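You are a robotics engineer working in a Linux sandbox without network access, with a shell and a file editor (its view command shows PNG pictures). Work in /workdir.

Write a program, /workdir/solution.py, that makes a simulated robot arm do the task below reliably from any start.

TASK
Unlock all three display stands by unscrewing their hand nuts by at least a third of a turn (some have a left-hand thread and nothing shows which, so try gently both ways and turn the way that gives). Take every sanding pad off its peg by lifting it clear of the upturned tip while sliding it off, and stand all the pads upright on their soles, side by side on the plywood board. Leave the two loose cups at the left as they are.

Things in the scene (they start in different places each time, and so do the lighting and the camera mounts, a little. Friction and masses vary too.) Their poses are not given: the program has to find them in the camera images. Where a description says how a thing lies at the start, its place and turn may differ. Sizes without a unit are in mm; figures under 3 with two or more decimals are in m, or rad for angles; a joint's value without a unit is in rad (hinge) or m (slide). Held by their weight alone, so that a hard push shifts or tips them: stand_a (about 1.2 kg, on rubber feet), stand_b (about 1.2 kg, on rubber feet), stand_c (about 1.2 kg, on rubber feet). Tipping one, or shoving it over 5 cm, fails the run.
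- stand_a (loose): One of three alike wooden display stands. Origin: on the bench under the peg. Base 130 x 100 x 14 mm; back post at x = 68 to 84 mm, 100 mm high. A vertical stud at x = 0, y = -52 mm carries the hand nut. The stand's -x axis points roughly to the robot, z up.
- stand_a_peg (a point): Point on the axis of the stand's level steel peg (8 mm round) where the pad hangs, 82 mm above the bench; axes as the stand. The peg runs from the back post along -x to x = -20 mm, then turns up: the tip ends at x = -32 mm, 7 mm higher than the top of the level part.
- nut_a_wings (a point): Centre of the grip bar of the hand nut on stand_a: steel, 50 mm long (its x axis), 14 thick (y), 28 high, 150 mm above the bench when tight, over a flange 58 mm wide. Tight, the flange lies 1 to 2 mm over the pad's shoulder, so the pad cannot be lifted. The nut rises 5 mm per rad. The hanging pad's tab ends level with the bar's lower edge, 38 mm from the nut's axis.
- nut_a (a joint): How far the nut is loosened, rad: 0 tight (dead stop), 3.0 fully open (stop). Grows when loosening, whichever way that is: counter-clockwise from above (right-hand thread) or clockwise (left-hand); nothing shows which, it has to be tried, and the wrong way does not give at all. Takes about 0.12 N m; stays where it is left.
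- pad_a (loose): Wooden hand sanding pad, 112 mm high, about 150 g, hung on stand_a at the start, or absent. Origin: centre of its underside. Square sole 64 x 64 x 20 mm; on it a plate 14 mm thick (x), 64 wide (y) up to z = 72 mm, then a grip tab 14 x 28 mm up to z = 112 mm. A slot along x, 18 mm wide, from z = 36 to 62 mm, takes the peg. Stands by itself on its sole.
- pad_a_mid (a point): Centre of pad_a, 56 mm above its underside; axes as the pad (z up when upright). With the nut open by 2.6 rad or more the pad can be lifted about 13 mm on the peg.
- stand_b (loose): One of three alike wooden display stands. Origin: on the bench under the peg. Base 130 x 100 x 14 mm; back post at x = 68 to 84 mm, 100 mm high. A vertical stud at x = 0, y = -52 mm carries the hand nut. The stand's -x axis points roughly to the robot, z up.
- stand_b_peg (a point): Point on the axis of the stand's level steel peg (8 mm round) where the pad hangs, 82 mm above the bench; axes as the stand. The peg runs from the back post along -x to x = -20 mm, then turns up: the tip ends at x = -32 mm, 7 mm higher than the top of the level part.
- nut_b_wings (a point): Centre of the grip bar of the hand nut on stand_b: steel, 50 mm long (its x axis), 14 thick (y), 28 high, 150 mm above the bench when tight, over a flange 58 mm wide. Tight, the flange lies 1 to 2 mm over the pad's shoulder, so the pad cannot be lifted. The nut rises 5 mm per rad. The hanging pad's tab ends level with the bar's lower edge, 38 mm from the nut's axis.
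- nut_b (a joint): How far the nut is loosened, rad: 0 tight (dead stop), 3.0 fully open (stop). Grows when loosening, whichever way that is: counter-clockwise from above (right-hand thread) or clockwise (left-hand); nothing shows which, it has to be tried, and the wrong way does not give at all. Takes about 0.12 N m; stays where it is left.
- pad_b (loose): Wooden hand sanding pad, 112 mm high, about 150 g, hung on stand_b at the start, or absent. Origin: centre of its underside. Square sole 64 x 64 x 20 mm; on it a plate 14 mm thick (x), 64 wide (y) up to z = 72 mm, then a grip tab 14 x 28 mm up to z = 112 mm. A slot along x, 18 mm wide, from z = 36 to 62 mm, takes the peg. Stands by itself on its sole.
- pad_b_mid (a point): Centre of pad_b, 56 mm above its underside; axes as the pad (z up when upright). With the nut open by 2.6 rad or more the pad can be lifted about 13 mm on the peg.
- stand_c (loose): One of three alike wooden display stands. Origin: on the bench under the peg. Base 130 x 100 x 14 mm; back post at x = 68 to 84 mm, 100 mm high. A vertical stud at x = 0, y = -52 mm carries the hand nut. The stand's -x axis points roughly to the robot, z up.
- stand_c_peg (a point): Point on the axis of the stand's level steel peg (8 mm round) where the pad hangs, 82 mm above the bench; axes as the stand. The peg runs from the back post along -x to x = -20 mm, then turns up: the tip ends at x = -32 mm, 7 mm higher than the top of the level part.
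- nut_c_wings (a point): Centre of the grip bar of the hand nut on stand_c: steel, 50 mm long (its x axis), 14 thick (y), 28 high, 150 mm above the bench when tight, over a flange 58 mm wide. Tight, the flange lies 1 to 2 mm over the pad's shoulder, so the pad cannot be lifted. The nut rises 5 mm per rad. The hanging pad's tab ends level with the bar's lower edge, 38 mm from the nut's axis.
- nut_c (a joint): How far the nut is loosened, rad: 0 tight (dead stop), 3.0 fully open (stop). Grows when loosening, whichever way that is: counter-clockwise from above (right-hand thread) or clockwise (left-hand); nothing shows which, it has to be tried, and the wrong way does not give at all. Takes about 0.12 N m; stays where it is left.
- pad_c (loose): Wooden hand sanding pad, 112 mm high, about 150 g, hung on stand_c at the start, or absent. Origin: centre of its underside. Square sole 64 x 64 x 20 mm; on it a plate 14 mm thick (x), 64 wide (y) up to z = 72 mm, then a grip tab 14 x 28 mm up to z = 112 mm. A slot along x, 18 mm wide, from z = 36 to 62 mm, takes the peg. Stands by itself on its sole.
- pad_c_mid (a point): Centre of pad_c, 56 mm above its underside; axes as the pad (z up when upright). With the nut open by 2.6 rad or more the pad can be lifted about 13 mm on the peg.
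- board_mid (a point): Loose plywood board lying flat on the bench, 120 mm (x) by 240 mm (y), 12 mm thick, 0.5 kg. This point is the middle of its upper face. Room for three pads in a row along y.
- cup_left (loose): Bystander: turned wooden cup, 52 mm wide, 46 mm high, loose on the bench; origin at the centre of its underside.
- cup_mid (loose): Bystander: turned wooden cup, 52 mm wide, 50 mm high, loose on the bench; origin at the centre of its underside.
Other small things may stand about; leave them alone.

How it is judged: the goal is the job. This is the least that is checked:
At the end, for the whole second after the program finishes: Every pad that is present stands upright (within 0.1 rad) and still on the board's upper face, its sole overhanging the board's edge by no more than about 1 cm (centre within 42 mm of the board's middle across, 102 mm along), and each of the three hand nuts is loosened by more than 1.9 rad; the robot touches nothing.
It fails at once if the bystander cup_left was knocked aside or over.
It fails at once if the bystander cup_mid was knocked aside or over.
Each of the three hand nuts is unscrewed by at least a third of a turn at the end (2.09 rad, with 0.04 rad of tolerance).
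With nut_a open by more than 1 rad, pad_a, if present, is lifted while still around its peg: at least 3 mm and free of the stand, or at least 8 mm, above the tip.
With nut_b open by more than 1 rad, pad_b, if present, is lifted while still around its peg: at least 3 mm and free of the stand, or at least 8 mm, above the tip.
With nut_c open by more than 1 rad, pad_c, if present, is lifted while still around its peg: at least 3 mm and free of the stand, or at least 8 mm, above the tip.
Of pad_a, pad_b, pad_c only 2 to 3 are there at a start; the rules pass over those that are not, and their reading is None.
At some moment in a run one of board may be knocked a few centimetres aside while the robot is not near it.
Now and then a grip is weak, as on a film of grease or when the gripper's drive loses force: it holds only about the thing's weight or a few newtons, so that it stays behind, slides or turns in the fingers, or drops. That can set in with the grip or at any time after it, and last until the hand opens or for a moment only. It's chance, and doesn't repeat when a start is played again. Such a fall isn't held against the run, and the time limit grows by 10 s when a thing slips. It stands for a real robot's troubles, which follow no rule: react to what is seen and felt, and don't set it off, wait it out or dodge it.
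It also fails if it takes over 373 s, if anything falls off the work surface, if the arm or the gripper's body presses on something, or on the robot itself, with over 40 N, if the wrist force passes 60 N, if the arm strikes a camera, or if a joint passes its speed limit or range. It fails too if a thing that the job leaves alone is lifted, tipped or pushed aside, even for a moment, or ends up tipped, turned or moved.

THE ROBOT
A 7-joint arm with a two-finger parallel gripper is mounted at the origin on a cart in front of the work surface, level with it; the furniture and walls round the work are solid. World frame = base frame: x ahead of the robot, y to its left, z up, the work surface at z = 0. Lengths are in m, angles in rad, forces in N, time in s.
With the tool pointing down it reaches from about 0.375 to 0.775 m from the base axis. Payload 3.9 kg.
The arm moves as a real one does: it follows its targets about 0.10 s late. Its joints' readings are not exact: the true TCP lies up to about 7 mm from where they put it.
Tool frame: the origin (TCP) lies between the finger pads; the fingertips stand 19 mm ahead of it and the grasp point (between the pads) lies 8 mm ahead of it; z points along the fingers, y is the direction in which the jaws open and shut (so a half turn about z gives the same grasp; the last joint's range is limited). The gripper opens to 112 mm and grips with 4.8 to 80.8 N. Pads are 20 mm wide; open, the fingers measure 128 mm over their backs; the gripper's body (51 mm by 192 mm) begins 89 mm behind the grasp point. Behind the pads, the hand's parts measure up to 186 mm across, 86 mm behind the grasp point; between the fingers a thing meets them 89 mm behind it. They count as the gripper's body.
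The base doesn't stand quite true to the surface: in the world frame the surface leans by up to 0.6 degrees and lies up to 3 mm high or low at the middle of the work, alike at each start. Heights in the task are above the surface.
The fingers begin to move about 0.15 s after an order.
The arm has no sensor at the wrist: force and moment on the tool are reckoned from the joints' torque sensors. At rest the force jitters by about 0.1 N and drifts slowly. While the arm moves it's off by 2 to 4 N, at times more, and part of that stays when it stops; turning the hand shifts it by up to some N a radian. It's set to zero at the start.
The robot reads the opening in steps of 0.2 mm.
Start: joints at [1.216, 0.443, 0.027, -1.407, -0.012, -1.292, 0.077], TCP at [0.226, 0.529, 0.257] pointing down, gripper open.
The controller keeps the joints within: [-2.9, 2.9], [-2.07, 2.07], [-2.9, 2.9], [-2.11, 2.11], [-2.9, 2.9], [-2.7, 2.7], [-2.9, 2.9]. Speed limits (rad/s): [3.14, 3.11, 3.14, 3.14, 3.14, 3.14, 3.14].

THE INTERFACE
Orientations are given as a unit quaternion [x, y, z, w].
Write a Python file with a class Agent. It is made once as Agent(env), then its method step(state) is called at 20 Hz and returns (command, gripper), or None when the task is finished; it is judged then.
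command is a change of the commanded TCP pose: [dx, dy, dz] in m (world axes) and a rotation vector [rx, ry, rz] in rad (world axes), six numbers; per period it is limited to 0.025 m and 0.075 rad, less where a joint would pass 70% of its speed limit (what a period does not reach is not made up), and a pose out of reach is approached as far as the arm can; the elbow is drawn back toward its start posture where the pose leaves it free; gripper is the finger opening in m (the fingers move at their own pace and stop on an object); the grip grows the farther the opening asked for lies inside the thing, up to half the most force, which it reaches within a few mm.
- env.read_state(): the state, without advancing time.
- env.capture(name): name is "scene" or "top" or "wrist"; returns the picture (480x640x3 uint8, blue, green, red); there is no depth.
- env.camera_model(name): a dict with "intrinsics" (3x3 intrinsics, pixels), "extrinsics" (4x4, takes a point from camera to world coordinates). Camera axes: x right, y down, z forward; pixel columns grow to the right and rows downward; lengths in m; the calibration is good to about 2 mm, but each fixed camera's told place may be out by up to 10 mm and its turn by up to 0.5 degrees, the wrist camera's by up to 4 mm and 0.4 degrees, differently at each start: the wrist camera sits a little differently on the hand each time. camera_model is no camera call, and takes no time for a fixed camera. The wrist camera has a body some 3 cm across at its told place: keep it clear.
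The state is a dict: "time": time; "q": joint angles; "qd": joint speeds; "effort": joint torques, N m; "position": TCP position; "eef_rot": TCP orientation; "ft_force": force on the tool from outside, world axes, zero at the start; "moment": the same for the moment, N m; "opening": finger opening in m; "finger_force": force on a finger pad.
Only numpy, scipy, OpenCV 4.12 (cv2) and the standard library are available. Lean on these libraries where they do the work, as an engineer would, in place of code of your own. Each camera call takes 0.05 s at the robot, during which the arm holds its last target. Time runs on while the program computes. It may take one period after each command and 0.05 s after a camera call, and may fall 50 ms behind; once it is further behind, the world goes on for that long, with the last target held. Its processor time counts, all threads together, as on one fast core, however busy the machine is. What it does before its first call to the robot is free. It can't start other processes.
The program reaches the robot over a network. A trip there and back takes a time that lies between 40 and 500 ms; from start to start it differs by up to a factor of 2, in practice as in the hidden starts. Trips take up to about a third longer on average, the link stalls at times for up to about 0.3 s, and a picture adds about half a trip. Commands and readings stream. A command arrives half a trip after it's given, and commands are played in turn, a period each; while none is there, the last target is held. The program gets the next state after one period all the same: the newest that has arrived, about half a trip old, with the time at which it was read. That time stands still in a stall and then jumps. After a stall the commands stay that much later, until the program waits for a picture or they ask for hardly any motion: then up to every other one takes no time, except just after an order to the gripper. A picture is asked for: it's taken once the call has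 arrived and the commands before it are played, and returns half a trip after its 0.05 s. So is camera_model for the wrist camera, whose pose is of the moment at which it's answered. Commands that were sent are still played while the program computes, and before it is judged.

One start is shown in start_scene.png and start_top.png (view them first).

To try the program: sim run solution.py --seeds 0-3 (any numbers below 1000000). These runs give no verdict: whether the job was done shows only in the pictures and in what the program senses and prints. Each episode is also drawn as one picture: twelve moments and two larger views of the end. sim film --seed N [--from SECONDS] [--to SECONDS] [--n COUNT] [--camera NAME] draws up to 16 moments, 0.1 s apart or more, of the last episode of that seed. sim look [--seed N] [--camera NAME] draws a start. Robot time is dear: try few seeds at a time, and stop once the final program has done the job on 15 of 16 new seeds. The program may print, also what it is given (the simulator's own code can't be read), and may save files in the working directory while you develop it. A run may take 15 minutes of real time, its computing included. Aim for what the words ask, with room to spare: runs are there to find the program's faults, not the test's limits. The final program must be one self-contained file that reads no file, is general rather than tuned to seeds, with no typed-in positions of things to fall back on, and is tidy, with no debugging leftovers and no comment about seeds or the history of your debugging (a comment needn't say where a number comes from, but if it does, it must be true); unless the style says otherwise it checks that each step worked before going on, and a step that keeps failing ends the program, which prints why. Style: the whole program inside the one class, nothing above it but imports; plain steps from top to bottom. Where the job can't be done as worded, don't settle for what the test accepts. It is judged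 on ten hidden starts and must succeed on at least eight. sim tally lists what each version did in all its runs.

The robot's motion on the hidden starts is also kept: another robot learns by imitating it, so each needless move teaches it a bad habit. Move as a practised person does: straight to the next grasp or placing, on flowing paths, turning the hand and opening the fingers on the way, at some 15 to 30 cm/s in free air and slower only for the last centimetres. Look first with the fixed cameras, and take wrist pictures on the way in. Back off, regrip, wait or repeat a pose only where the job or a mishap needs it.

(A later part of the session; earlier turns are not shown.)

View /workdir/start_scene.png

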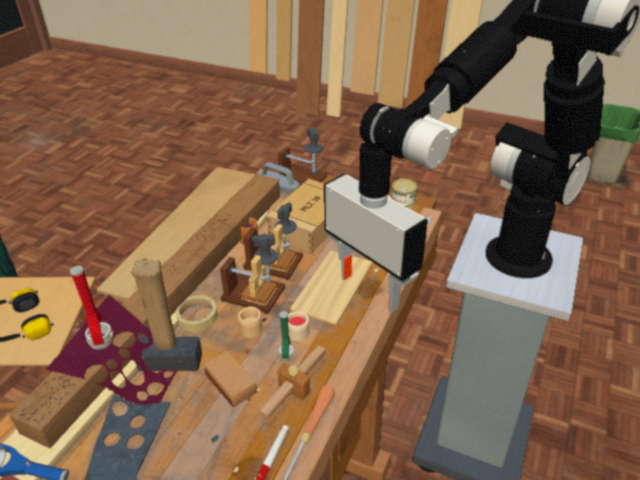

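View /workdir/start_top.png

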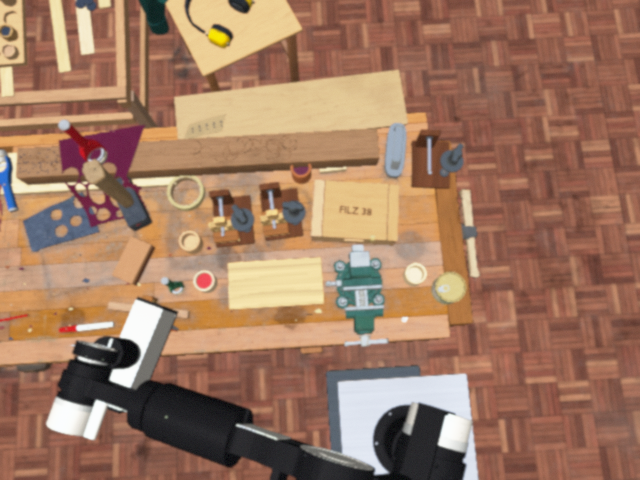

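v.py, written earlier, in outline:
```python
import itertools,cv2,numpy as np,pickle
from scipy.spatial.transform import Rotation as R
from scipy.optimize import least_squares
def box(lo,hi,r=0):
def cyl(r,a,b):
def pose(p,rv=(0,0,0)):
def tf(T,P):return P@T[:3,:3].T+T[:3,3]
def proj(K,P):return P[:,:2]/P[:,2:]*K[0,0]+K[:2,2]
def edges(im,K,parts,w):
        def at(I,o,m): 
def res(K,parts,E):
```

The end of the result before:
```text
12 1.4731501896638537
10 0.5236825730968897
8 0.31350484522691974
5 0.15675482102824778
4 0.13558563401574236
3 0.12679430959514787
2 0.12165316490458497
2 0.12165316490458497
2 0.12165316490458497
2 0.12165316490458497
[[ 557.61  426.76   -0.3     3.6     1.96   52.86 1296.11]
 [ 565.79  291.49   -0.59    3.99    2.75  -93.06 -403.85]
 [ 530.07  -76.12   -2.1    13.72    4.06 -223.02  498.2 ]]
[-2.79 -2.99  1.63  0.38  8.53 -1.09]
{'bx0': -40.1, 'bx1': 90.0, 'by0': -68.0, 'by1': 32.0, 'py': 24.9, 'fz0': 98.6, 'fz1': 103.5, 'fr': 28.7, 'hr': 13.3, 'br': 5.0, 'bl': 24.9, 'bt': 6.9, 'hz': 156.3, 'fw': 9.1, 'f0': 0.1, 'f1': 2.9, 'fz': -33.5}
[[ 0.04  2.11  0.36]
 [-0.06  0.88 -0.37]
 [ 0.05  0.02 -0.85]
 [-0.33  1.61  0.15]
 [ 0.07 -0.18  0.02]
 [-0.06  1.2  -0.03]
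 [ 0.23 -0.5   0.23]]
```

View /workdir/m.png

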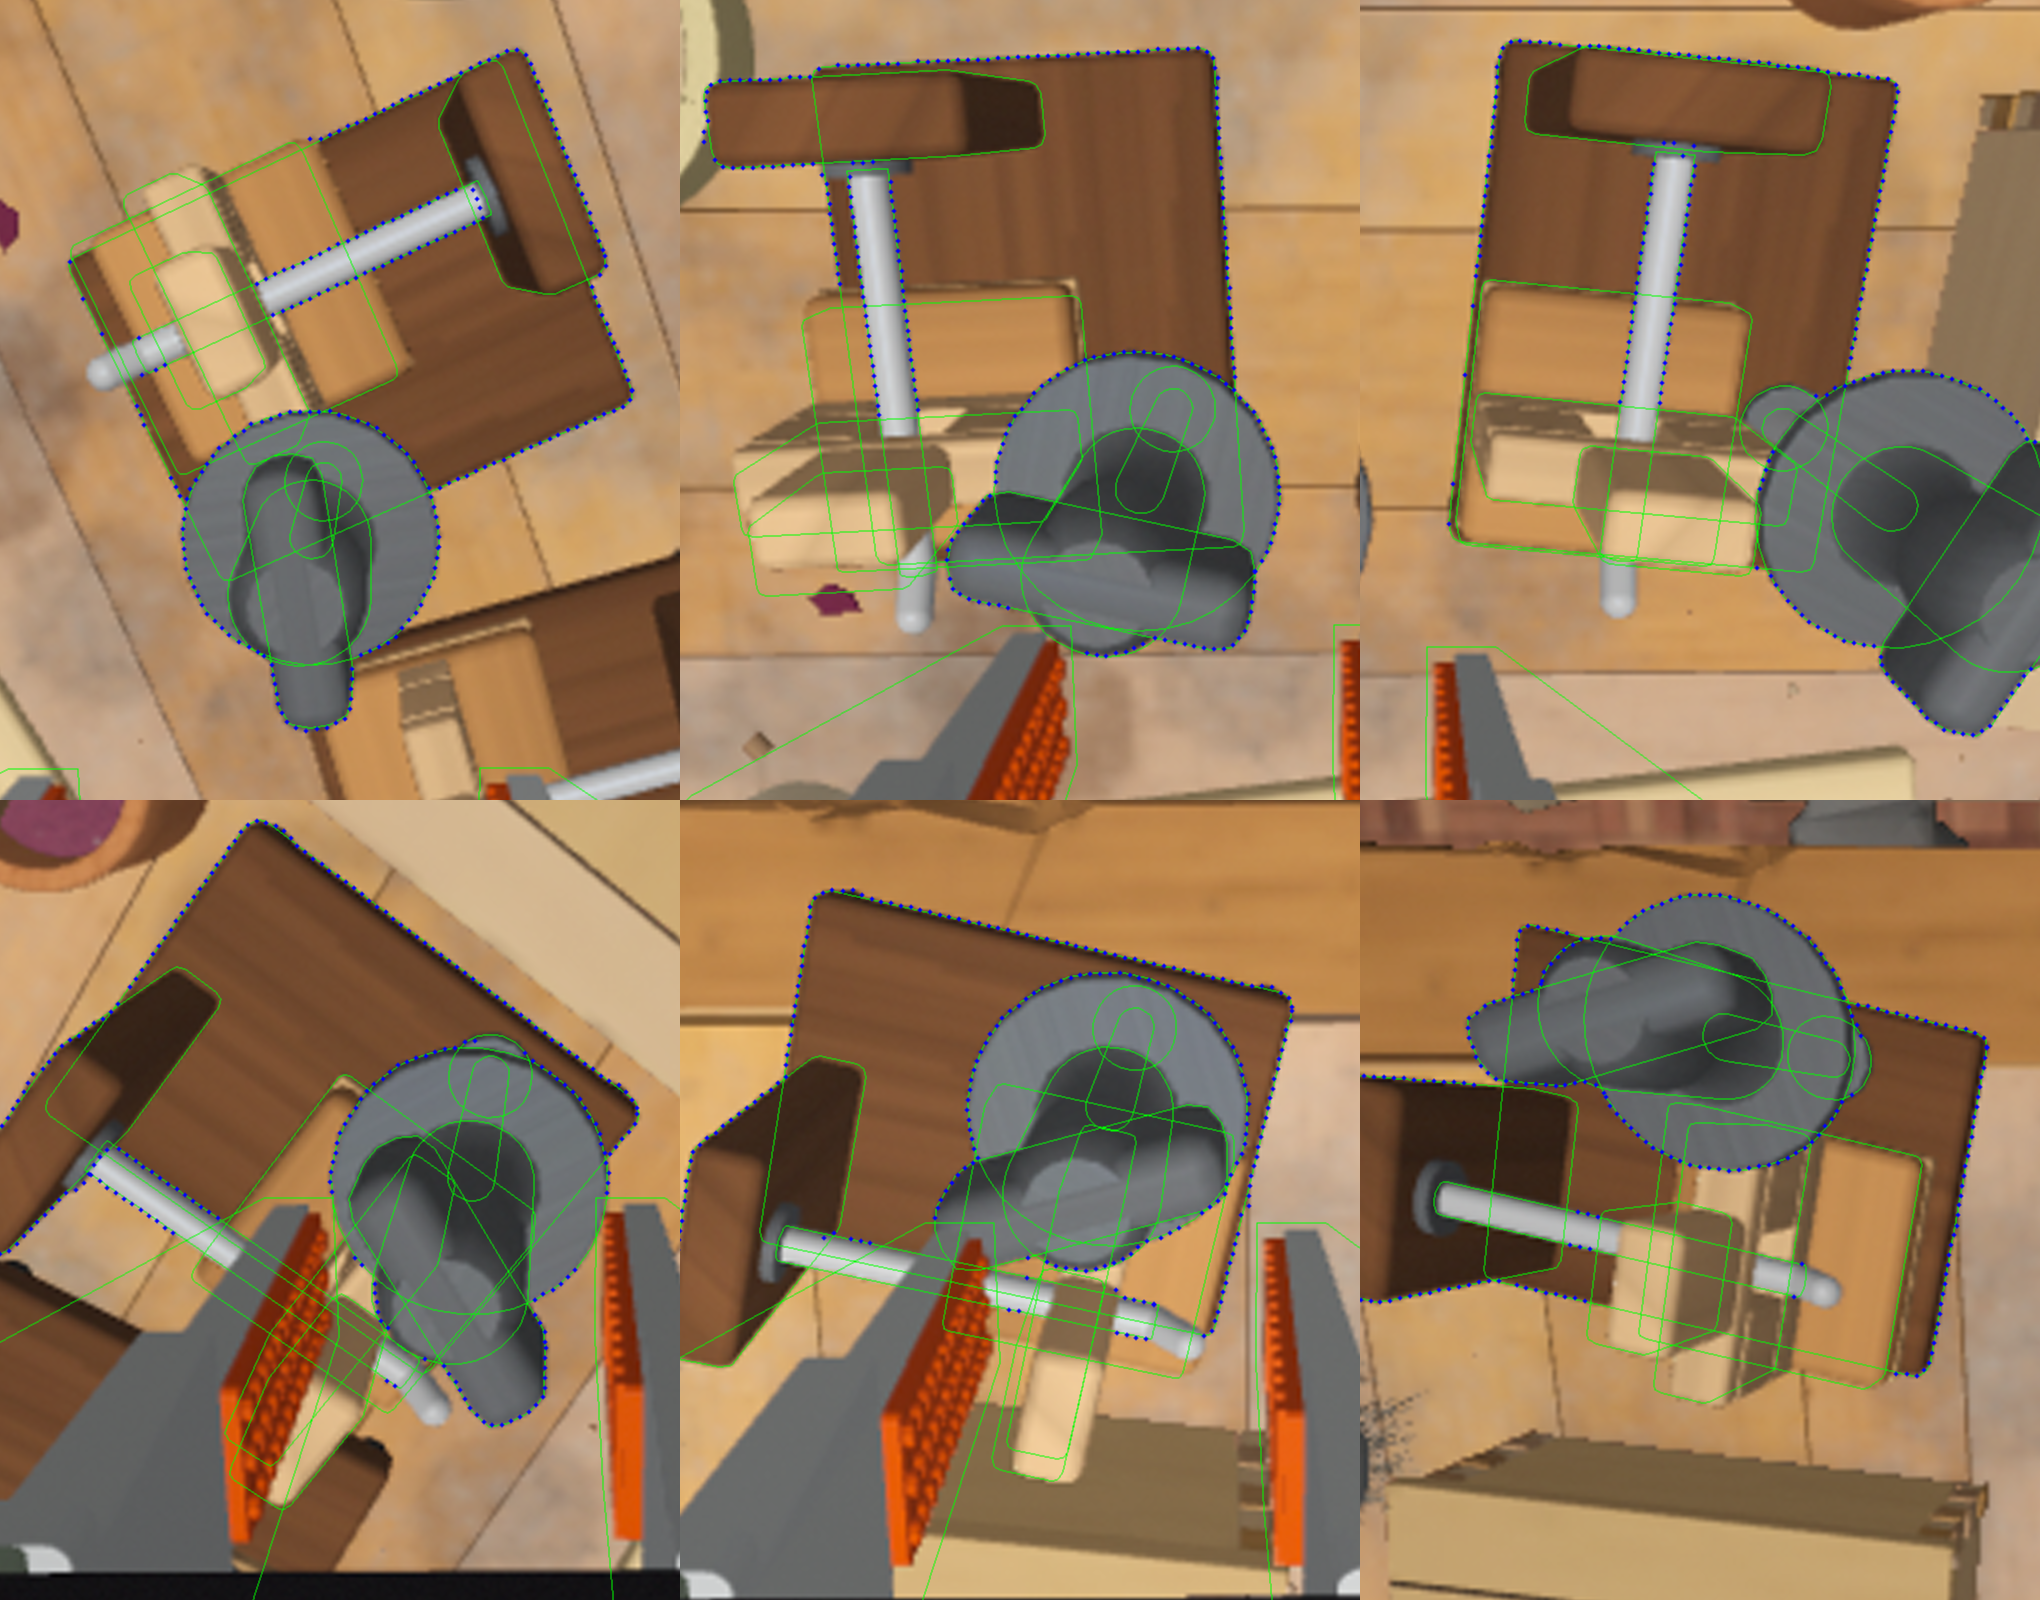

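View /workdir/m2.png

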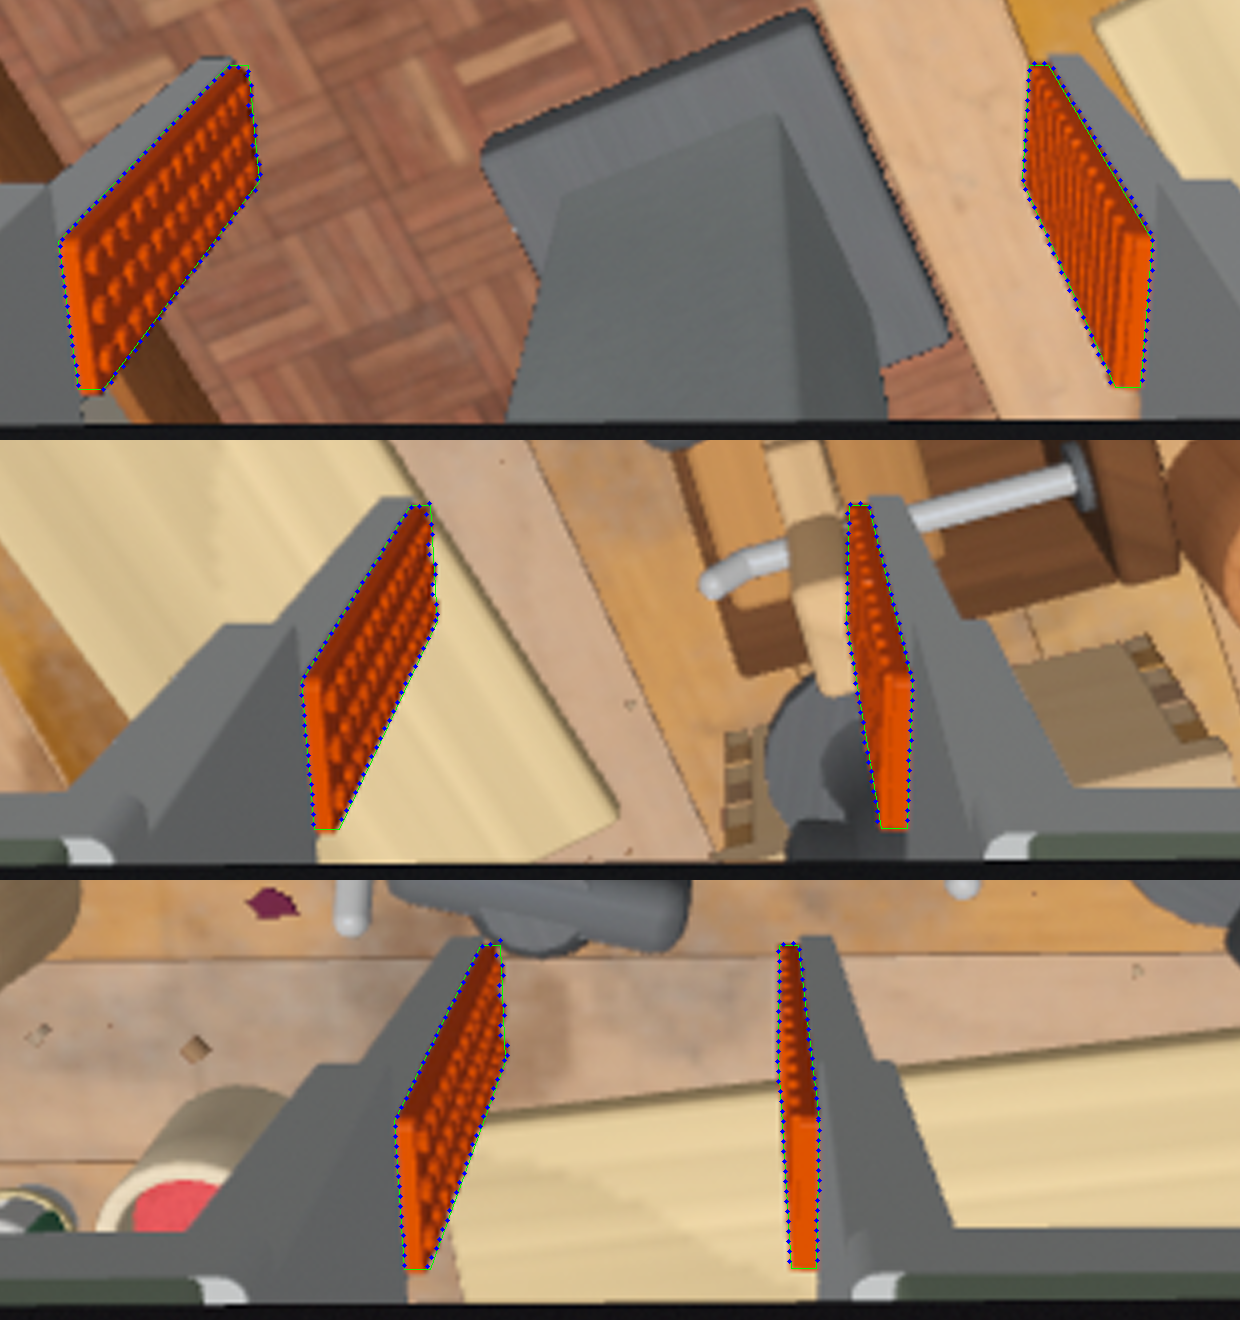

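```bash
cd /workdir; cat base.txt > p2.py; cat >> p2.py <<'E'
    NAME='p2'
    def run(s):
        for xy,a,g in [([.5605,.3763],1.349,.012),([.5613,.2408],-.497,.008)]:
            s.grip=.04
            yield from s.go(xy+[.21],a)
            yield from s.go(xy+[.160],a,v=.1)
            for o in (.022,.015,.013,g):
                s.grip=o; yield from s.wait(10)
            yield from s.go(s.p,a+.08,w=.15); yield from s.wait(6)
            yield from s.go(s.p,a-.08,w=.2); yield from s.wait(6)
            yield from s.go(s.p,a,w=.2)
            yield from s.pic()
            s.grip=.04; yield from s.wait(10)
            yield from s.go(xy+[.21],a)
E
sim run p2.py --seeds 0; cat > t4.py <<'E'
from v import *
l,p=pickle.load(open('d/p2.pkl','rb'))
for k,(st,q,y,g) in enumerate(l):
    m=R.from_quat(st['eef_rot']).as_matrix()
    if q[2]<.162 and k%2==0: print('%.2f'%st['time'],'y %.3f %.3f'%(y,np.arctan2(m[1,0],m[0,0])),'g %.0f %.1f %.1f'%(g*1e3,st['opening']*1e3,st['finger_force']),(st['position']-q)*1e3,st['ft_force'],st['moment'],'%.3f'%st['effort'][6])
E
python3 t4.py
```

```text
seed 0: ran (22.61 s)
  peaks (forces smoothed over 0.04 s; joint_speed as a share of its limit): {'wrist_N': 30.01, 'joint_speed': 0.29}
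  printed:
    9.625 [0.0001 0.0002 0.    ] [0.001  0.0001 0.0002] [ 0.0796  0.0167 -0.1721] 1.349 [ 0.6001  0.7124  0.0887 -1.2106 -0.0608 -1.2206 -0.6611] 0.013794 [ 0.5273  0.3133 -8.1381]
    20.2167 [-0.0001 -0.0001  0.0007] [-0.0064  0.0039 -0.0031] [ 0.0796  0.0167 -0.1721] -0.497 [ 0.4628  0.5975  0.0124 -1.4232 -0.012  -1.1273  0.9784] 0.013794 [ -7.9579 -11.1531  23.1836]
seed 0 drawn, picture: /workdir/pics/film_3_0.png
1 run
3.01 y 1.349 1.351 g 40 39.9 0.0 [-0.04  1.07 22.61] [-1.93  0.32 -0.21] [0.07 0.31 0.03] 0.017
3.12 y 1.349 1.352 g 40 39.9 0.0 [-0.32  1.2  14.88] [-1.17  0.32 -0.12] [ 0.08  0.19 -0.01] 0.309
3.22 y 1.349 1.352 g 22 39.9 0.0 [-0.49  1.29  7.46] [-1.14  0.51  0.94] [ 0.11  0.24 -0.01] 0.599
3.29 y 1.349 1.352 g 22 39.9 0.0 [-0.57  1.31  3.36] [-1.72  0.6   0.27] [0.12 0.3  0.02] 0.487
3.42 y 1.349 1.351 g 22 39.9 0.0 [-0.55  1.2   0.36] [-2.03  0.07  0.08] [0.03 0.37 0.05] 0.530
3.52 y 1.349 1.351 g 22 37.3 0.0 [-0.33  1.14  0.32] [-2.44  1.02  0.61] [0.18 0.48 0.01] 0.505
3.62 y 1.349 1.350 g 22 27.3 0.0 [-0.05  0.66  0.27] [-2.33  0.26 -0.41] [0.03 0.37 0.05] 0.530
3.72 y 1.349 1.349 g 15 22.7 0.0 [ 0.3  -0.02  0.2 ] [-1.85  0.82 -0.79] [0.13 0.27 0.02] 0.520
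3.80 y 1.349 1.348 g 15 22.0 0.0 [ 0.49 -0.42  0.15] [-1.91  0.55 -0.49] [0.09 0.32 0.04] 0.521
3.92 y 1.349 1.347 g 15 22.0 0.0 [ 0.71 -0.89  0.09] [-2.21  0.88 -0.23] [ 0.15  0.38 -0.01] 0.537
4.02 y 1.349 1.347 g 15 20.1 0.0 [ 0.84 -1.19  0.04] [-2.47  1.64 -0.01] [ 0.29  0.42 -0.  ] 0.494
4.12 y 1.349 1.347 g 15 15.5 1.1 [ 0.46 -0.86 -0.14] [-3.66 -0.56  1.5 ] [-0.15  0.79  0.02] 0.509
4.19 y 1.349 1.348 g 13 15.2 0.1 [ 0.15 -0.39 -0.31] [-1.94  1.05 -0.42] [ 0.17  0.3  -0.04] 0.496
4.33 y 1.349 1.349 g 13 15.0 0.3 [ 0.16 -0.18 -0.34] [-1.59  0.57 -0.67] [ 0.06  0.26 -0.01] 0.475
4.42 y 1.349 1.349 g 13 15.0 0.2 [ 0.16 -0.08 -0.37] [-1.58  0.54 -0.87] [ 0.05  0.25 -0.01] 0.497
4.51 y 1.349 1.349 g 13 14.0 1.6 [ 0.05  0.05 -0.38] [-4.28 -0.35  1.75] [-0.06  0.91  0.01] 0.517
4.60 y 1.349 1.349 g 13 13.8 35.6 [-0.09  0.22 -0.39] [-4.7  -2.36  4.34] [-0.64  1.14  0.  ] 0.496
4.72 y 1.349 1.349 g 12 13.8 35.6 [-0.11  0.2  -0.44] [-5.05 -1.83  7.15] [-0.52  1.19 -0.03] 0.461
4.82 y 1.349 1.349 g 12 13.8 35.6 [-0.05  0.17 -0.45] [-6.17 -1.69  7.99] [-0.45  1.46 -0.02] 0.523
4.92 y 1.349 1.349 g 12 13.8 35.6 [-0.03  0.18 -0.46] [-6.55 -2.06  9.1 ] [-0.52  1.52 -0.03] 0.487
5.02 y 1.349 1.349 g 12 13.8 40.4 [-0.01  0.18 -0.47] [-6.97 -2.34  9.82] [-0.63  1.59  0.01] 0.517
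5.12 y 1.349 1.349 g 12 13.8 40.4 [ 0.03  0.19 -0.47] [-7.75 -2.58 10.33] [-0.67  1.77  0.01] 0.484
5.22 y 1.351 1.349 g 12 13.8 40.4 [ 0.04  0.21 -0.47] [-8.1  -2.94 11.18] [-0.72  1.91  0.01] 0.518
5.31 y 1.358 1.349 g 12 13.8 40.4 [ 0.06  0.21 -0.48] [-8.3  -3.04 11.37] [-0.76  1.97  0.01] 0.540
5.42 y 1.368 1.349 g 12 13.8 40.4 [ 0.08  0.23 -0.49] [-8.83 -3.42 12.25] [-0.84  2.11  0.02] 0.393
5.50 y 1.380 1.349 g 12 13.8 40.4 [ 0.09  0.21 -0.52] [-8.89 -3.32 14.32] [-0.82  2.11  0.02] -0.241
5.61 y 1.392 1.354 g 12 13.8 40.4 [ 0.    0.17 -0.48] [-7.47 -1.97 10.89] [-0.54  1.73 -0.15] -0.679
5.72 y 1.404 1.364 g 12 13.8 40.4 [ 0.03  0.18 -0.44] [-6.58 -2.75 10.82] [-0.69  1.58 -0.16] -0.690
5.82 y 1.415 1.376 g 12 13.8 40.4 [ 0.03  0.17 -0.38] [-7.65 -1.44 11.36] [-0.46  1.79 -0.21] -0.728
5.92 y 1.424 1.389 g 12 13.8 40.4 [ 0.04  0.18 -0.31] [-7.09 -2.71 11.68] [-0.69  1.71 -0.18] -0.704
6.01 y 1.428 1.399 g 12 13.8 40.4 [ 0.05  0.18 -0.26] [-7.42 -1.7  11.8 ] [-0.51  1.73 -0.23] -0.745
6.12 y 1.429 1.411 g 12 13.8 40.4 [ 0.06  0.17 -0.21] [-7.8  -1.5  11.36] [-0.48  1.8  -0.22] -0.738
6.22 y 1.429 1.419 g 12 13.8 40.4 [ 0.07  0.18 -0.17] [-7.35 -2.78 11.85] [-0.71  1.74 -0.19] -0.680
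6.32 y 1.429 1.423 g 12 13.8 40.4 [ 0.06  0.17 -0.15] [-7.47 -2.02 12.05] [-0.56  1.79 -0.24] -0.694
6.42 y 1.428 1.425 g 12 13.8 40.4 [ 0.07  0.18 -0.14] [-7.36 -2.06 12.28] [-0.58  1.77 -0.21] -0.732
6.52 y 1.424 1.425 g 12 13.8 40.4 [ 0.07  0.18 -0.14] [-7.37 -2.08 12.52] [-0.57  1.78 -0.21] -0.749
6.62 y 1.415 1.425 g 12 13.8 40.4 [ 0.07  0.17 -0.15] [-7.43 -1.88 12.61] [-0.57  1.79 -0.21] -0.689
6.68 y 1.402 1.425 g 12 13.8 40.4 [ 0.07  0.18 -0.14] [-7.32 -2.06 12.51] [-0.55  1.77 -0.21] -0.546
6.81 y 1.388 1.424 g 12 13.8 40.4 [ 0.07  0.17 -0.14] [-7.87 -2.05 12.5 ] [-0.55  1.86 -0.17] 0.376
6.92 y 1.371 1.416 g 12 13.8 40.4 [ 0.06  0.18 -0.14] [-8.13 -1.71 13.29] [-0.52  1.93  0.01] 0.559
7.01 y 1.353 1.406 g 12 13.8 40.4 [ 0.08  0.13 -0.17] [-8.65 -1.6  10.4 ] [-0.44  1.99  0.1 ] 0.635
7.12 y 1.336 1.388 g 12 13.8 40.4 [ 0.1  -0.19 -0.21] [-8.01  3.54  7.61] [0.86 1.85 0.07] 0.623
7.21 y 1.319 1.374 g 12 13.8 40.4 [-0.02 -0.33 -0.23] [-4.44  5.42  1.61] [1.26 0.97 0.07] 0.625
7.33 y 1.303 1.354 g 12 13.8 40.4 [-0.01 -0.44 -0.24] [-2.72  3.13 -5.65] [0.76 0.55 0.18] 0.688
7.42 y 1.289 1.336 g 12 13.8 40.4 [ 0.29 -1.6  -0.07] [-1.91  1.93 -9.48] [0.49 0.35 0.24] 0.796
7.50 y 1.278 1.321 g 12 13.8 40.4 [ 0.11 -2.17  0.09] [-0.33  2.57 -9.43] [0.6  0.16 0.1 ] 0.687
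7.62 y 1.272 1.303 g 12 13.8 40.4 [-0.21 -1.33  0.55] [-2.2   1.43 -8.67] [0.22 0.72 0.15] 0.650
7.72 y 1.269 1.290 g 12 13.8 40.4 [-0.14 -0.41  0.58] [-2.2   1.29 -9.74] [0.19 0.7  0.17] 0.706
7.80 y 1.269 1.281 g 12 13.8 40.4 [-0.02  0.06  0.5 ] [-2.73  1.29 -9.08] [0.21 0.85 0.18] 0.750
7.91 y 1.269 1.273 g 12 13.8 40.4 [0.11 0.47 0.47] [-2.    1.07 -8.87] [0.24 0.7  0.19] 0.697
8.02 y 1.269 1.270 g 12 13.8 40.4 [0.21 0.59 0.48] [-2.33  0.91 -9.05] [0.24 0.73 0.25] 0.716
8.10 y 1.273 1.269 g 12 13.8 40.4 [0.24 0.6  0.49] [-1.49  1.66 -9.72] [0.32 0.57 0.2 ] 0.690
8.22 y 1.283 1.268 g 12 13.8 40.4 [0.24 0.6  0.48] [-1.63  1.3  -9.69] [0.3  0.58 0.19] 0.695
8.32 y 1.297 1.268 g 12 13.8 40.4 [0.25 0.6  0.49] [-1.73  1.11 -9.71] [0.28 0.6  0.2 ] 0.525
8.42 y 1.313 1.270 g 12 13.8 40.4 [0.24 0.61 0.49] [-1.82  0.89 -9.59] [0.21 0.62 0.19] -0.371
8.52 y 1.328 1.282 g 12 13.8 40.4 [-0.28  1.29  0.44] [-1.08 -1.11 -8.42] [-0.47  0.17 -0.02] -0.554
8.61 y 1.341 1.296 g 12 13.8 40.4 [-0.19  1.25  0.37] [-2.35 -2.55 -6.81] [-0.74  0.48 -0.06] -0.620
8.72 y 1.348 1.312 g 12 13.8 40.4 [0.31 1.03 0.23] [-2.56 -2.55 -5.42] [-0.72  0.59 -0.09] -0.612
8.82 y 1.349 1.327 g 12 13.8 40.4 [0.83 0.88 0.1 ] [-3.67 -1.74 -4.86] [-0.59  0.77 -0.11] -0.599
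8.91 y 1.349 1.338 g 12 13.8 40.4 [ 0.93  0.57 -0.18] [-3.89 -2.03  4.27] [-0.51  0.85 -0.15] -0.675
9.02 y 1.349 1.346 g 12 13.8 40.4 [ 0.79  0.48 -0.09] [-2.12 -1.22 -0.31] [-0.28  0.31 -0.04] -0.557
9.67 y 1.349 1.349 g 40 13.8 40.4 [0.04 0.24 0.03] [ 0.01 -0.23 -8.31] [ 0.   -0.22 -0.01] -0.496
9.74 y 1.349 1.349 g 40 13.8 40.4 [-0.01  0.23  0.05] [ 0.05 -0.13 -8.78] [ 0.   -0.23 -0.02] -0.517
9.86 y 1.349 1.349 g 40 13.8 40.4 [-0.06  0.26  0.09] [ 0.14 -0.01 -8.93] [ 0.03 -0.21 -0.02] -0.550
9.95 y 1.349 1.349 g 40 13.8 40.4 [-0.1   0.27  0.1 ] [ 0.29 -0.2  -8.66] [ 0.03 -0.19 -0.02] -0.475
10.06 y 1.349 1.349 g 40 19.8 0.0 [0.01 0.36 0.85] [-1.19  0.8   0.16] [0.09 0.23 0.02] -0.507
13.76 y -0.497 -0.497 g 40 39.9 0.0 [ 0.57  0.53 22.61] [ 2.65 -4.47 -0.45] [-0.78 -0.44 -0.24] 0.256
13.86 y -0.497 -0.497 g 22 39.9 0.0 [ 0.26  0.4  13.35] [ 2.57 -4.36  1.47] [-0.66 -0.54 -0.25] 0.235
13.97 y -0.497 -0.497 g 22 39.9 0.0 [0.06 0.27 5.35] [ 1.69 -4.26  0.78] [-0.66 -0.32 -0.2 ] 0.351
14.07 y -0.497 -0.497 g 22 39.9 0.0 [-0.02  0.2   1.35] [ 2.22 -4.54 -0.02] [-0.77 -0.4  -0.22] 0.282
14.18 y -0.497 -0.497 g 22 39.9 0.0 [ 0.06  0.17 -0.03] [ 2.48 -4.6   1.03] [-0.76 -0.49 -0.24] 0.269
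14.27 y -0.497 -0.497 g 22 33.2 0.0 [-0.    0.13 -0.89] [ 1.8  -4.68  0.85] [-0.74 -0.36 -0.23] 0.254
14.38 y -0.497 -0.497 g 15 23.7 0.0 [-0.19  0.03 -1.92] [ 2.49 -4.9   0.76] [-0.8  -0.45 -0.23] 0.224
14.47 y -0.497 -0.497 g 15 22.3 0.0 [-0.37 -0.06 -2.8 ] [ 2.99 -5.51  0.2 ] [-0.89 -0.51 -0.27] 0.206
14.54 y -0.497 -0.497 g 15 22.0 0.0 [-0.39 -0.04 -2.64] [ 2.19 -5.5   0.1 ] [-0.91 -0.38 -0.25] 0.293
14.65 y -0.497 -0.497 g 15 22.0 0.0 [-0.12  0.08 -1.35] [ 2.99 -5.08 -1.49] [-0.92 -0.47 -0.27] 0.253
14.77 y -0.497 -0.497 g 15 16.7 0.0 [ 0.08  0.19 -0.2 ] [ 2.78 -4.46 -1.11] [-0.81 -0.42 -0.25] 0.258
14.87 y -0.497 -0.497 g 13 15.2 0.1 [0.13 0.24 0.28] [ 2.63 -5.14 -1.07] [-0.93 -0.44 -0.26] 0.221
14.97 y -0.497 -0.497 g 13 15.0 0.1 [0.09 0.17 0.45] [ 2.75 -5.3  -1.22] [-0.95 -0.43 -0.27] 0.189
15.06 y -0.497 -0.497 g 13 15.0 0.2 [0.1  0.17 0.51] [ 2.6  -5.16 -1.39] [-0.95 -0.41 -0.28] 0.245
15.16 y -0.497 -0.497 g 13 15.0 0.2 [0.1  0.18 0.54] [ 2.3  -5.53 -1.42] [-1.   -0.35 -0.26] 0.265
15.24 y -0.497 -0.497 g 13 13.8 32.8 [ 0.05 -0.02  0.57] [ 1.6  -6.03 -0.27] [-1.05 -0.22 -0.28] 0.214
15.38 y -0.497 -0.497 g 8 13.8 35.8 [ 0.03 -0.    0.58] [ 1.92 -6.73 -1.08] [-1.19 -0.28 -0.3 ] 0.220
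15.47 y -0.497 -0.497 g 8 13.8 35.7 [0.04 0.   0.58] [ 1.56 -6.94 -1.23] [-1.23 -0.23 -0.29] 0.192
15.55 y -0.497 -0.497 g 8 13.8 35.8 [0.04 0.01 0.59] [ 1.46 -7.25 -1.28] [-1.3  -0.18 -0.31] 0.228
15.62 y -0.497 -0.497 g 8 13.8 35.8 [0.04 0.02 0.59] [ 1.68 -7.08 -1.16] [-1.31 -0.21 -0.31] 0.212
15.77 y -0.497 -0.497 g 8 13.8 40.4 [0.05 0.03 0.6 ] [ 1.6  -7.44 -1.06] [-1.34 -0.19 -0.3 ] 0.223
15.87 y -0.496 -0.497 g 8 13.8 40.4 [0.06 0.03 0.6 ] [ 1.32 -7.36 -1.09] [-1.38 -0.16 -0.3 ] 0.233
15.97 y -0.492 -0.497 g 8 13.8 40.4 [0.06 0.04 0.6 ] [ 1.16 -7.28 -1.13] [-1.42 -0.11 -0.29] 0.234
16.02 y -0.483 -0.497 g 8 13.8 40.4 [0.06 0.05 0.6 ] [ 1.32 -7.67 -1.04] [-1.44 -0.11 -0.3 ] 0.180
16.17 y -0.472 -0.496 g 8 13.8 40.4 [0.06 0.06 0.6 ] [ 1.1  -7.58 -1.15] [-1.45 -0.07 -0.31] 0.145
16.26 y -0.460 -0.494 g 8 13.8 40.4 [0.07 0.06 0.61] [ 0.8  -7.64 -0.46] [-1.47 -0.02 -0.37] -0.934
16.36 y -0.448 -0.486 g 8 13.8 40.4 [0.08 0.06 0.6 ] [-0.19 -7.77 -0.47] [-1.48  0.15 -0.49] -1.015
16.40 y -0.436 -0.482 g 8 13.8 40.5 [0.08 0.06 0.59] [-0.04 -7.87 -1.23] [-1.51  0.11 -0.57] -1.104
16.57 y -0.426 -0.460 g 8 13.8 40.5 [0.7  0.22 0.61] [ 3.55 -6.94 -2.75] [-1.33 -0.65 -0.63] -1.178
16.68 y -0.419 -0.448 g 8 13.8 40.5 [0.85 0.34 0.61] [ 3.48 -6.53 -3.5 ] [-1.27 -0.69 -0.6 ] -1.113
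16.77 y -0.417 -0.436 g 8 13.8 40.5 [0.86 0.42 0.62] [ 4.46 -6.37 -4.62] [-1.22 -0.87 -0.63] -1.168
16.85 y -0.417 -0.428 g 8 13.8 40.5 [0.81 0.49 0.63] [ 4.74 -5.87 -3.91] [-1.11 -1.02 -0.61] -1.113
16.95 y -0.417 -0.421 g 8 13.8 40.5 [0.75 0.58 0.63] [ 5.69 -7.12 -4.98] [-1.31 -1.18 -0.67] -1.174
17.07 y -0.417 -0.417 g 8 13.8 40.5 [0.69 0.63 0.64] [ 6.09 -5.96 -4.08] [-1.07 -1.35 -0.64] -1.135
17.15 y -0.420 -0.417 g 8 13.8 40.5 [0.66 0.63 0.64] [ 5.94 -6.24 -4.33] [-1.04 -1.34 -0.63] -1.003
17.27 y -0.427 -0.416 g 8 13.8 40.5 [0.61 0.63 0.64] [ 6.27 -6.07 -4.84] [-1.06 -1.36 -0.61] -0.697
17.36 y -0.439 -0.415 g 8 13.8 40.5 [0.58 0.63 0.64] [ 6.21 -6.2  -4.78] [-1.07 -1.4  -0.62] -0.224
17.45 y -0.453 -0.418 g 8 13.8 40.4 [0.56 0.63 0.64] [ 5.76 -6.84 -5.  ] [-1.17 -1.29 -0.55] -0.008
17.57 y -0.470 -0.427 g 8 13.8 40.4 [0.56 0.62 0.65] [ 5.5  -6.55 -6.18] [-1.17 -1.25 -0.32] 0.206
17.68 y -0.488 -0.438 g 8 13.8 40.4 [0.51 0.64 0.65] [ 3.62 -5.86 -4.5 ] [-1.02 -0.8  -0.12] 0.441
17.77 y -0.506 -0.451 g 8 13.8 40.4 [0.53 0.63 0.68] [ 3.15 -4.59 -1.28] [-0.77 -0.69 -0.05] 0.444
17.87 y -0.524 -0.467 g 8 13.8 40.4 [0.58 0.54 0.73] [ 2.91 -3.54  0.91] [-0.45 -0.56 -0.09] 0.487
17.96 y -0.541 -0.485 g 8 13.8 40.4 [0.55 0.27 0.79] [ 4.65 -0.93  2.25] [ 0.28 -0.96 -0.12] 0.404
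18.05 y -0.555 -0.503 g 8 13.8 40.4 [0.32 0.1  0.91] [ 6.25 -0.08 -0.  ] [ 0.46 -1.34 -0.12] 0.361
18.16 y -0.567 -0.522 g 8 13.8 40.4 [ 0.14 -0.08  1.02] [ 5.81 -0.15 -3.1 ] [ 0.36 -1.22 -0.13] 0.423
18.27 y -0.574 -0.541 g 8 13.8 40.4 [-0.08 -0.28  1.13] [ 4.78 -1.65 -4.57] [ 0.04 -1.   -0.17] 0.371
18.37 y -0.577 -0.555 g 8 13.8 40.4 [-0.24 -0.39  1.25] [ 4.23 -3.55 -8.02] [-0.31 -0.85 -0.2 ] 0.314
18.38 y -0.577 -0.556 g 8 13.8 40.4 [-0.28 -0.4   1.28] [ 4.52 -2.95 -8.58] [-0.27 -0.91 -0.2 ] 0.337
18.54 y -0.577 -0.573 g 8 13.8 40.4 [-0.96 -0.7   1.6 ] [ 3.28 -3.86 -7.92] [-0.54 -0.61 -0.2 ] 0.293
18.67 y -0.577 -0.577 g 8 13.8 40.4 [-0.77 -0.64  1.69] [ 0.91 -4.72 -7.86] [-0.81 -0.03 -0.15] 0.394
18.77 y -0.573 -0.579 g 8 13.8 40.4 [-0.89 -0.77  1.33] [-0.45 -6.45 -4.49] [-1.17  0.26 -0.14] 0.354
18.84 y -0.561 -0.580 g 8 13.8 40.4 [-0.87 -0.75  1.34] [-0.81 -6.7  -4.28] [-1.23  0.35 -0.14] 0.364
18.97 y -0.546 -0.579 g 8 13.8 40.4 [-0.84 -0.57  1.34] [-0.55 -9.35 -1.69] [-1.9   0.33 -0.22] 0.271
19.07 y -0.528 -0.576 g 8 13.8 40.4 [-0.7  -0.18  1.33] [  0.43 -11.14   0.68] [-2.28  0.15 -0.3 ] -0.386
19.14 y -0.513 -0.572 g 8 13.8 40.4 [-0.57 -0.14  1.25] [ -1.97 -11.32   3.89] [-2.36  0.72 -0.39] -0.913
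19.26 y -0.501 -0.557 g 8 13.8 40.4 [-0.48 -0.16  1.09] [ -3.22 -10.83   8.67] [-2.3   1.03 -0.37] -0.914
19.38 y -0.497 -0.538 g 8 13.8 40.4 [-0.36 -0.16  0.93] [ -6.23 -11.95  12.89] [-2.56  1.71 -0.32] -0.851
19.47 y -0.497 -0.523 g 8 13.8 40.4 [-0.26 -0.13  0.81] [ -6.05 -11.41  18.47] [-2.42  1.7  -0.34] -0.865
19.57 y -0.497 -0.509 g 8 13.8 40.4 [-0.17 -0.13  0.7 ] [ -6.02 -10.68  22.77] [-2.32  1.78 -0.3 ] -0.773
19.68 y -0.497 -0.503 g 8 13.8 40.4 [-0.13 -0.12  0.63] [ -7.77 -10.77  25.27] [-2.3   2.11 -0.26] -0.761
20.32 y -0.497 -0.500 g 40 13.8 40.4 [-0.09 -0.08  0.65] [ -7.9  -11.23  23.27] [-2.41  2.15 -0.27] -0.604
20.43 y -0.497 -0.500 g 40 13.8 40.4 [-0.08 -0.08  0.66] [ -7.9  -11.34  22.89] [-2.4   2.16 -0.27] -0.592
20.52 y -0.497 -0.500 g 40 13.8 40.4 [-0.08 -0.08  0.65] [ -7.74 -11.21  23.15] [-2.41  2.14 -0.27] -0.517
20.59 y -0.497 -0.499 g 40 17.2 0.8 [0.26 0.58 0.45] [ 1.89 -4.88 -0.53] [-0.83 -0.22 -0.23] -0.451
20.72 y -0.497 -0.497 g 40 31.5 0.0 [ 1.03  2.91 -0.12] [ 3.28 -4.43 -0.24] [-0.78 -0.55 -0.26] -0.760
```

```bash
cd /workdir; mkdir -p tops; for s in $(seq 0 39); do f=$(sim look --seed $s --camera top | awk '{print $2}'); mv $f tops/$s.png; done; cp start_top.png tops/40.png
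cat > t5.py <<'E'
import cv2,numpy as np,pickle,glob
D=pickle.load(open(glob.glob('d/start_*')[0],'rb'));ref=D['top'][0]
s=cv2.SIFT_create();m=np.zeros((480,640),'u1');m[120:350,:480]=1
k0,d0=s.detectAndCompute(ref,m);O=[]
for i in range(41):
    im=cv2.imread(f'tops/{i}.png');k,d=s.detectAndCompute(im,None)
    M=[a for a,b in cv2.BFMatcher().knnMatch(d0,d,2) if a.distance<.7*b.distance]
    H,_=cv2.findHomography(np.float32([k[a.trainIdx].pt for a in M]),np.float32([k0[a.queryIdx].pt for a in M]),cv2.RANSAC,2)
    w=cv2.warpPerspective(im,H,(640,480),flags=cv2.INTER_CUBIC);cv2.imwrite(f'tops/w{i}.png',w);O.append(w[120:350,150:510])
cv2.imwrite('m.png',np.vstack([np.hstack(O[i:i+5]) for i in range(0,40,5)]))
E
python3 t5.py
```

View /workdir/m.png

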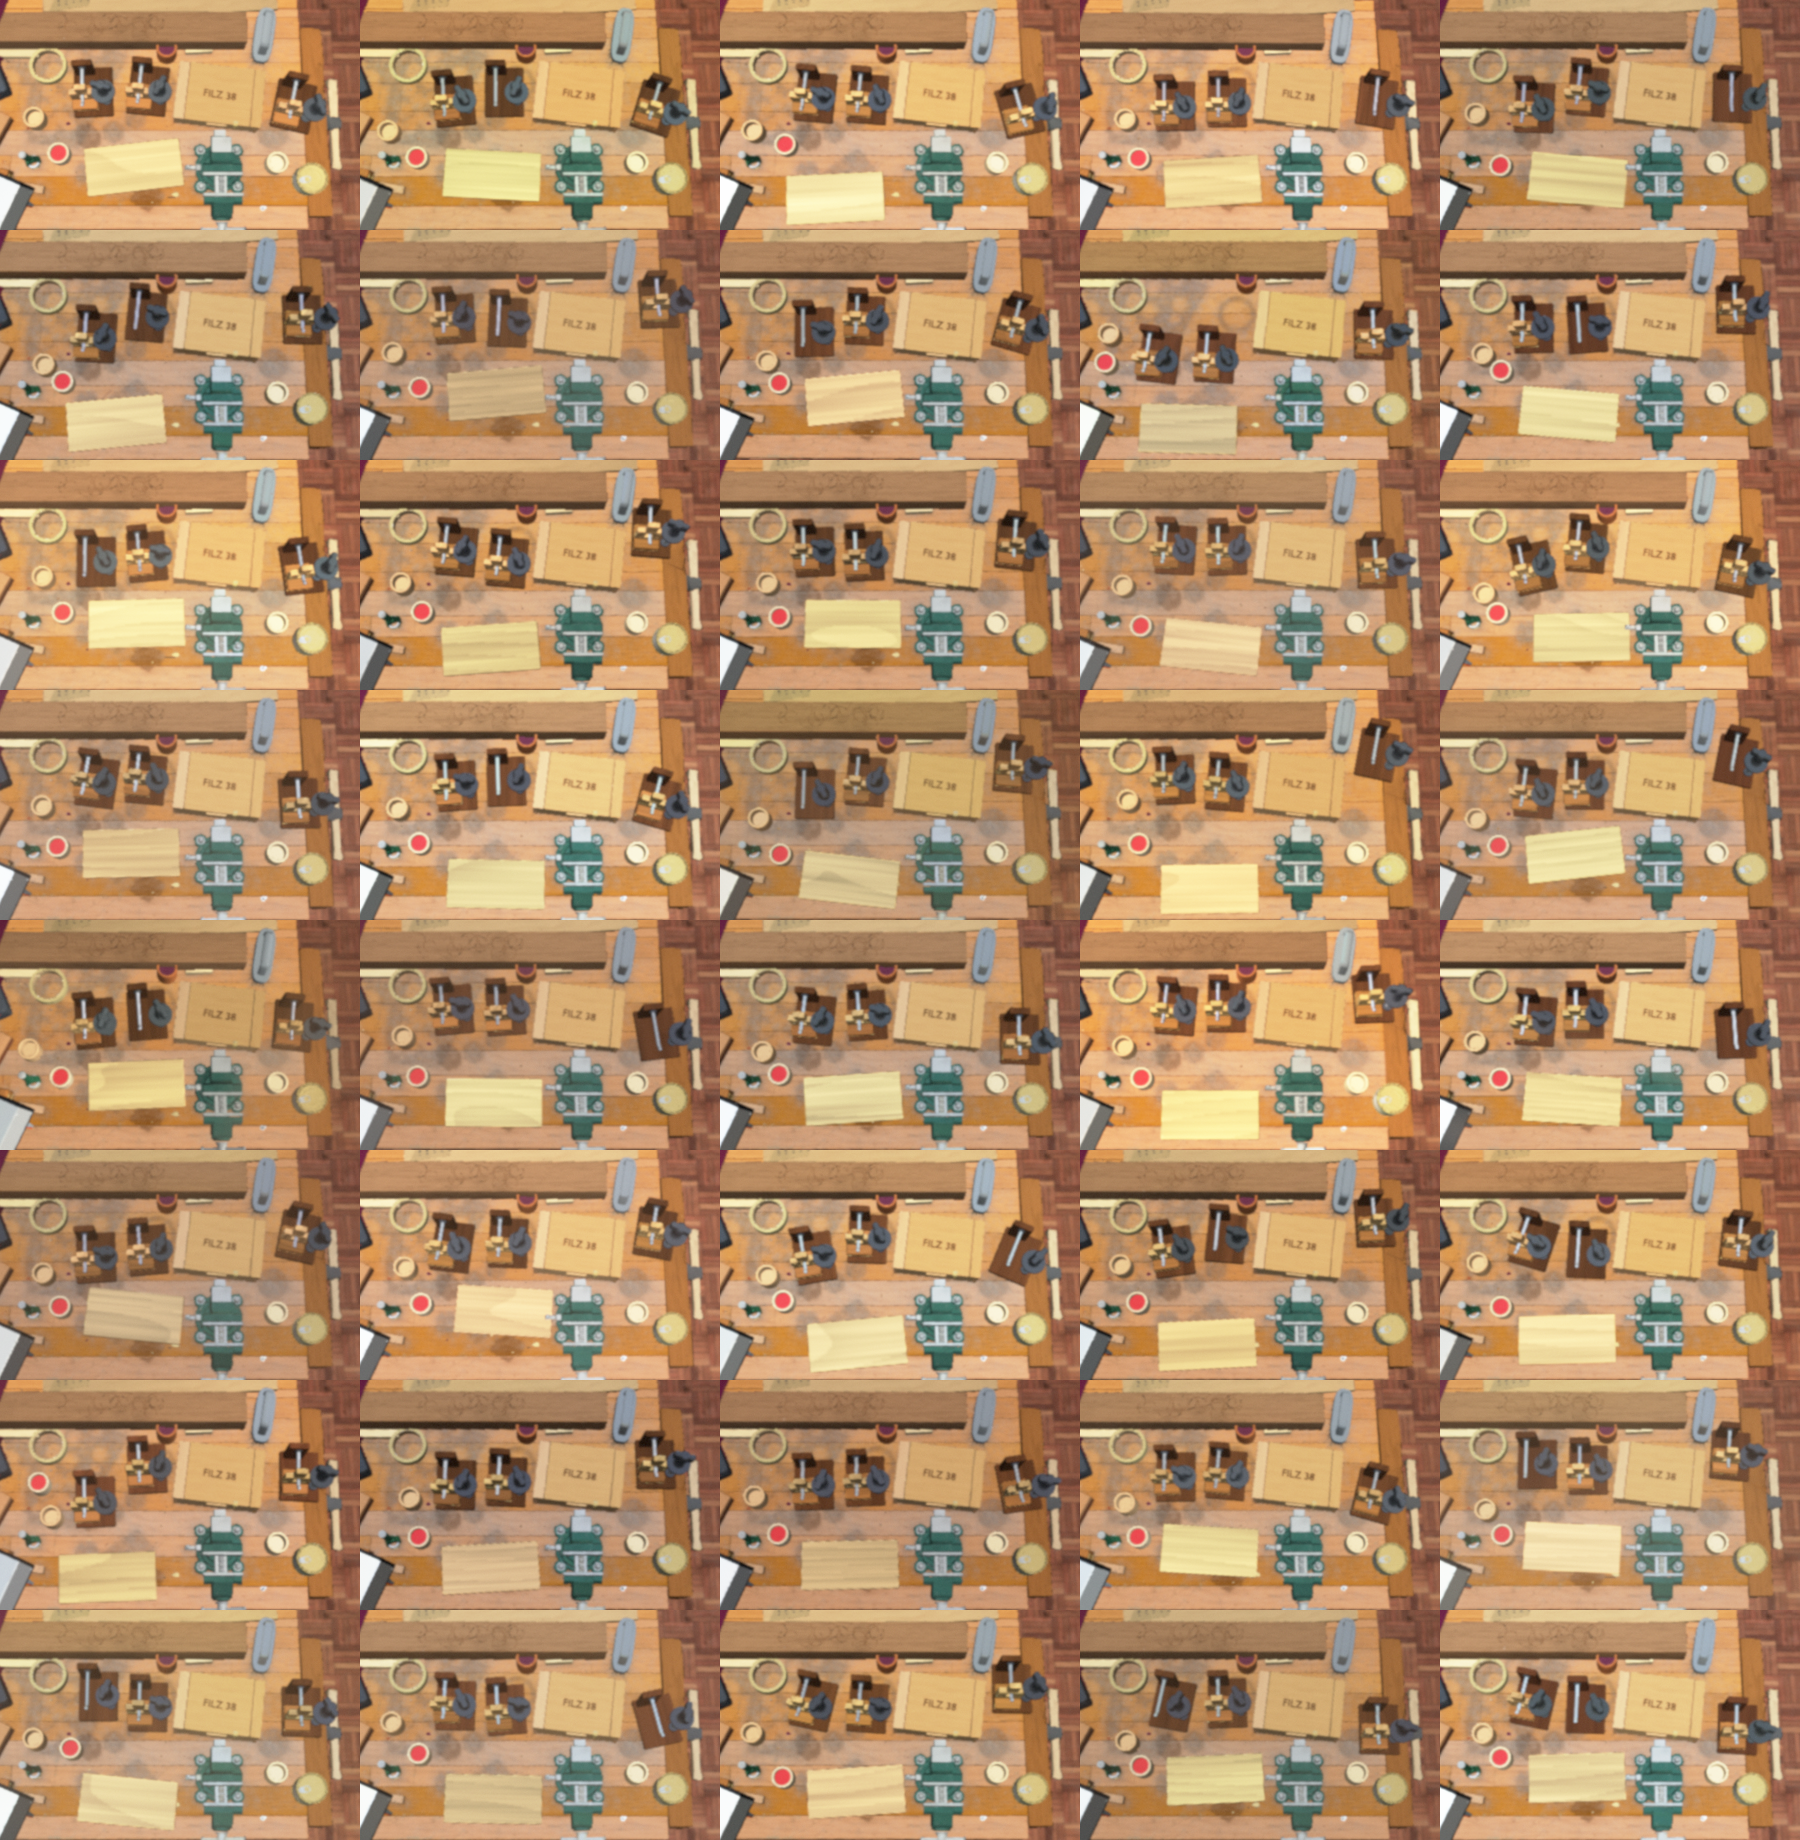

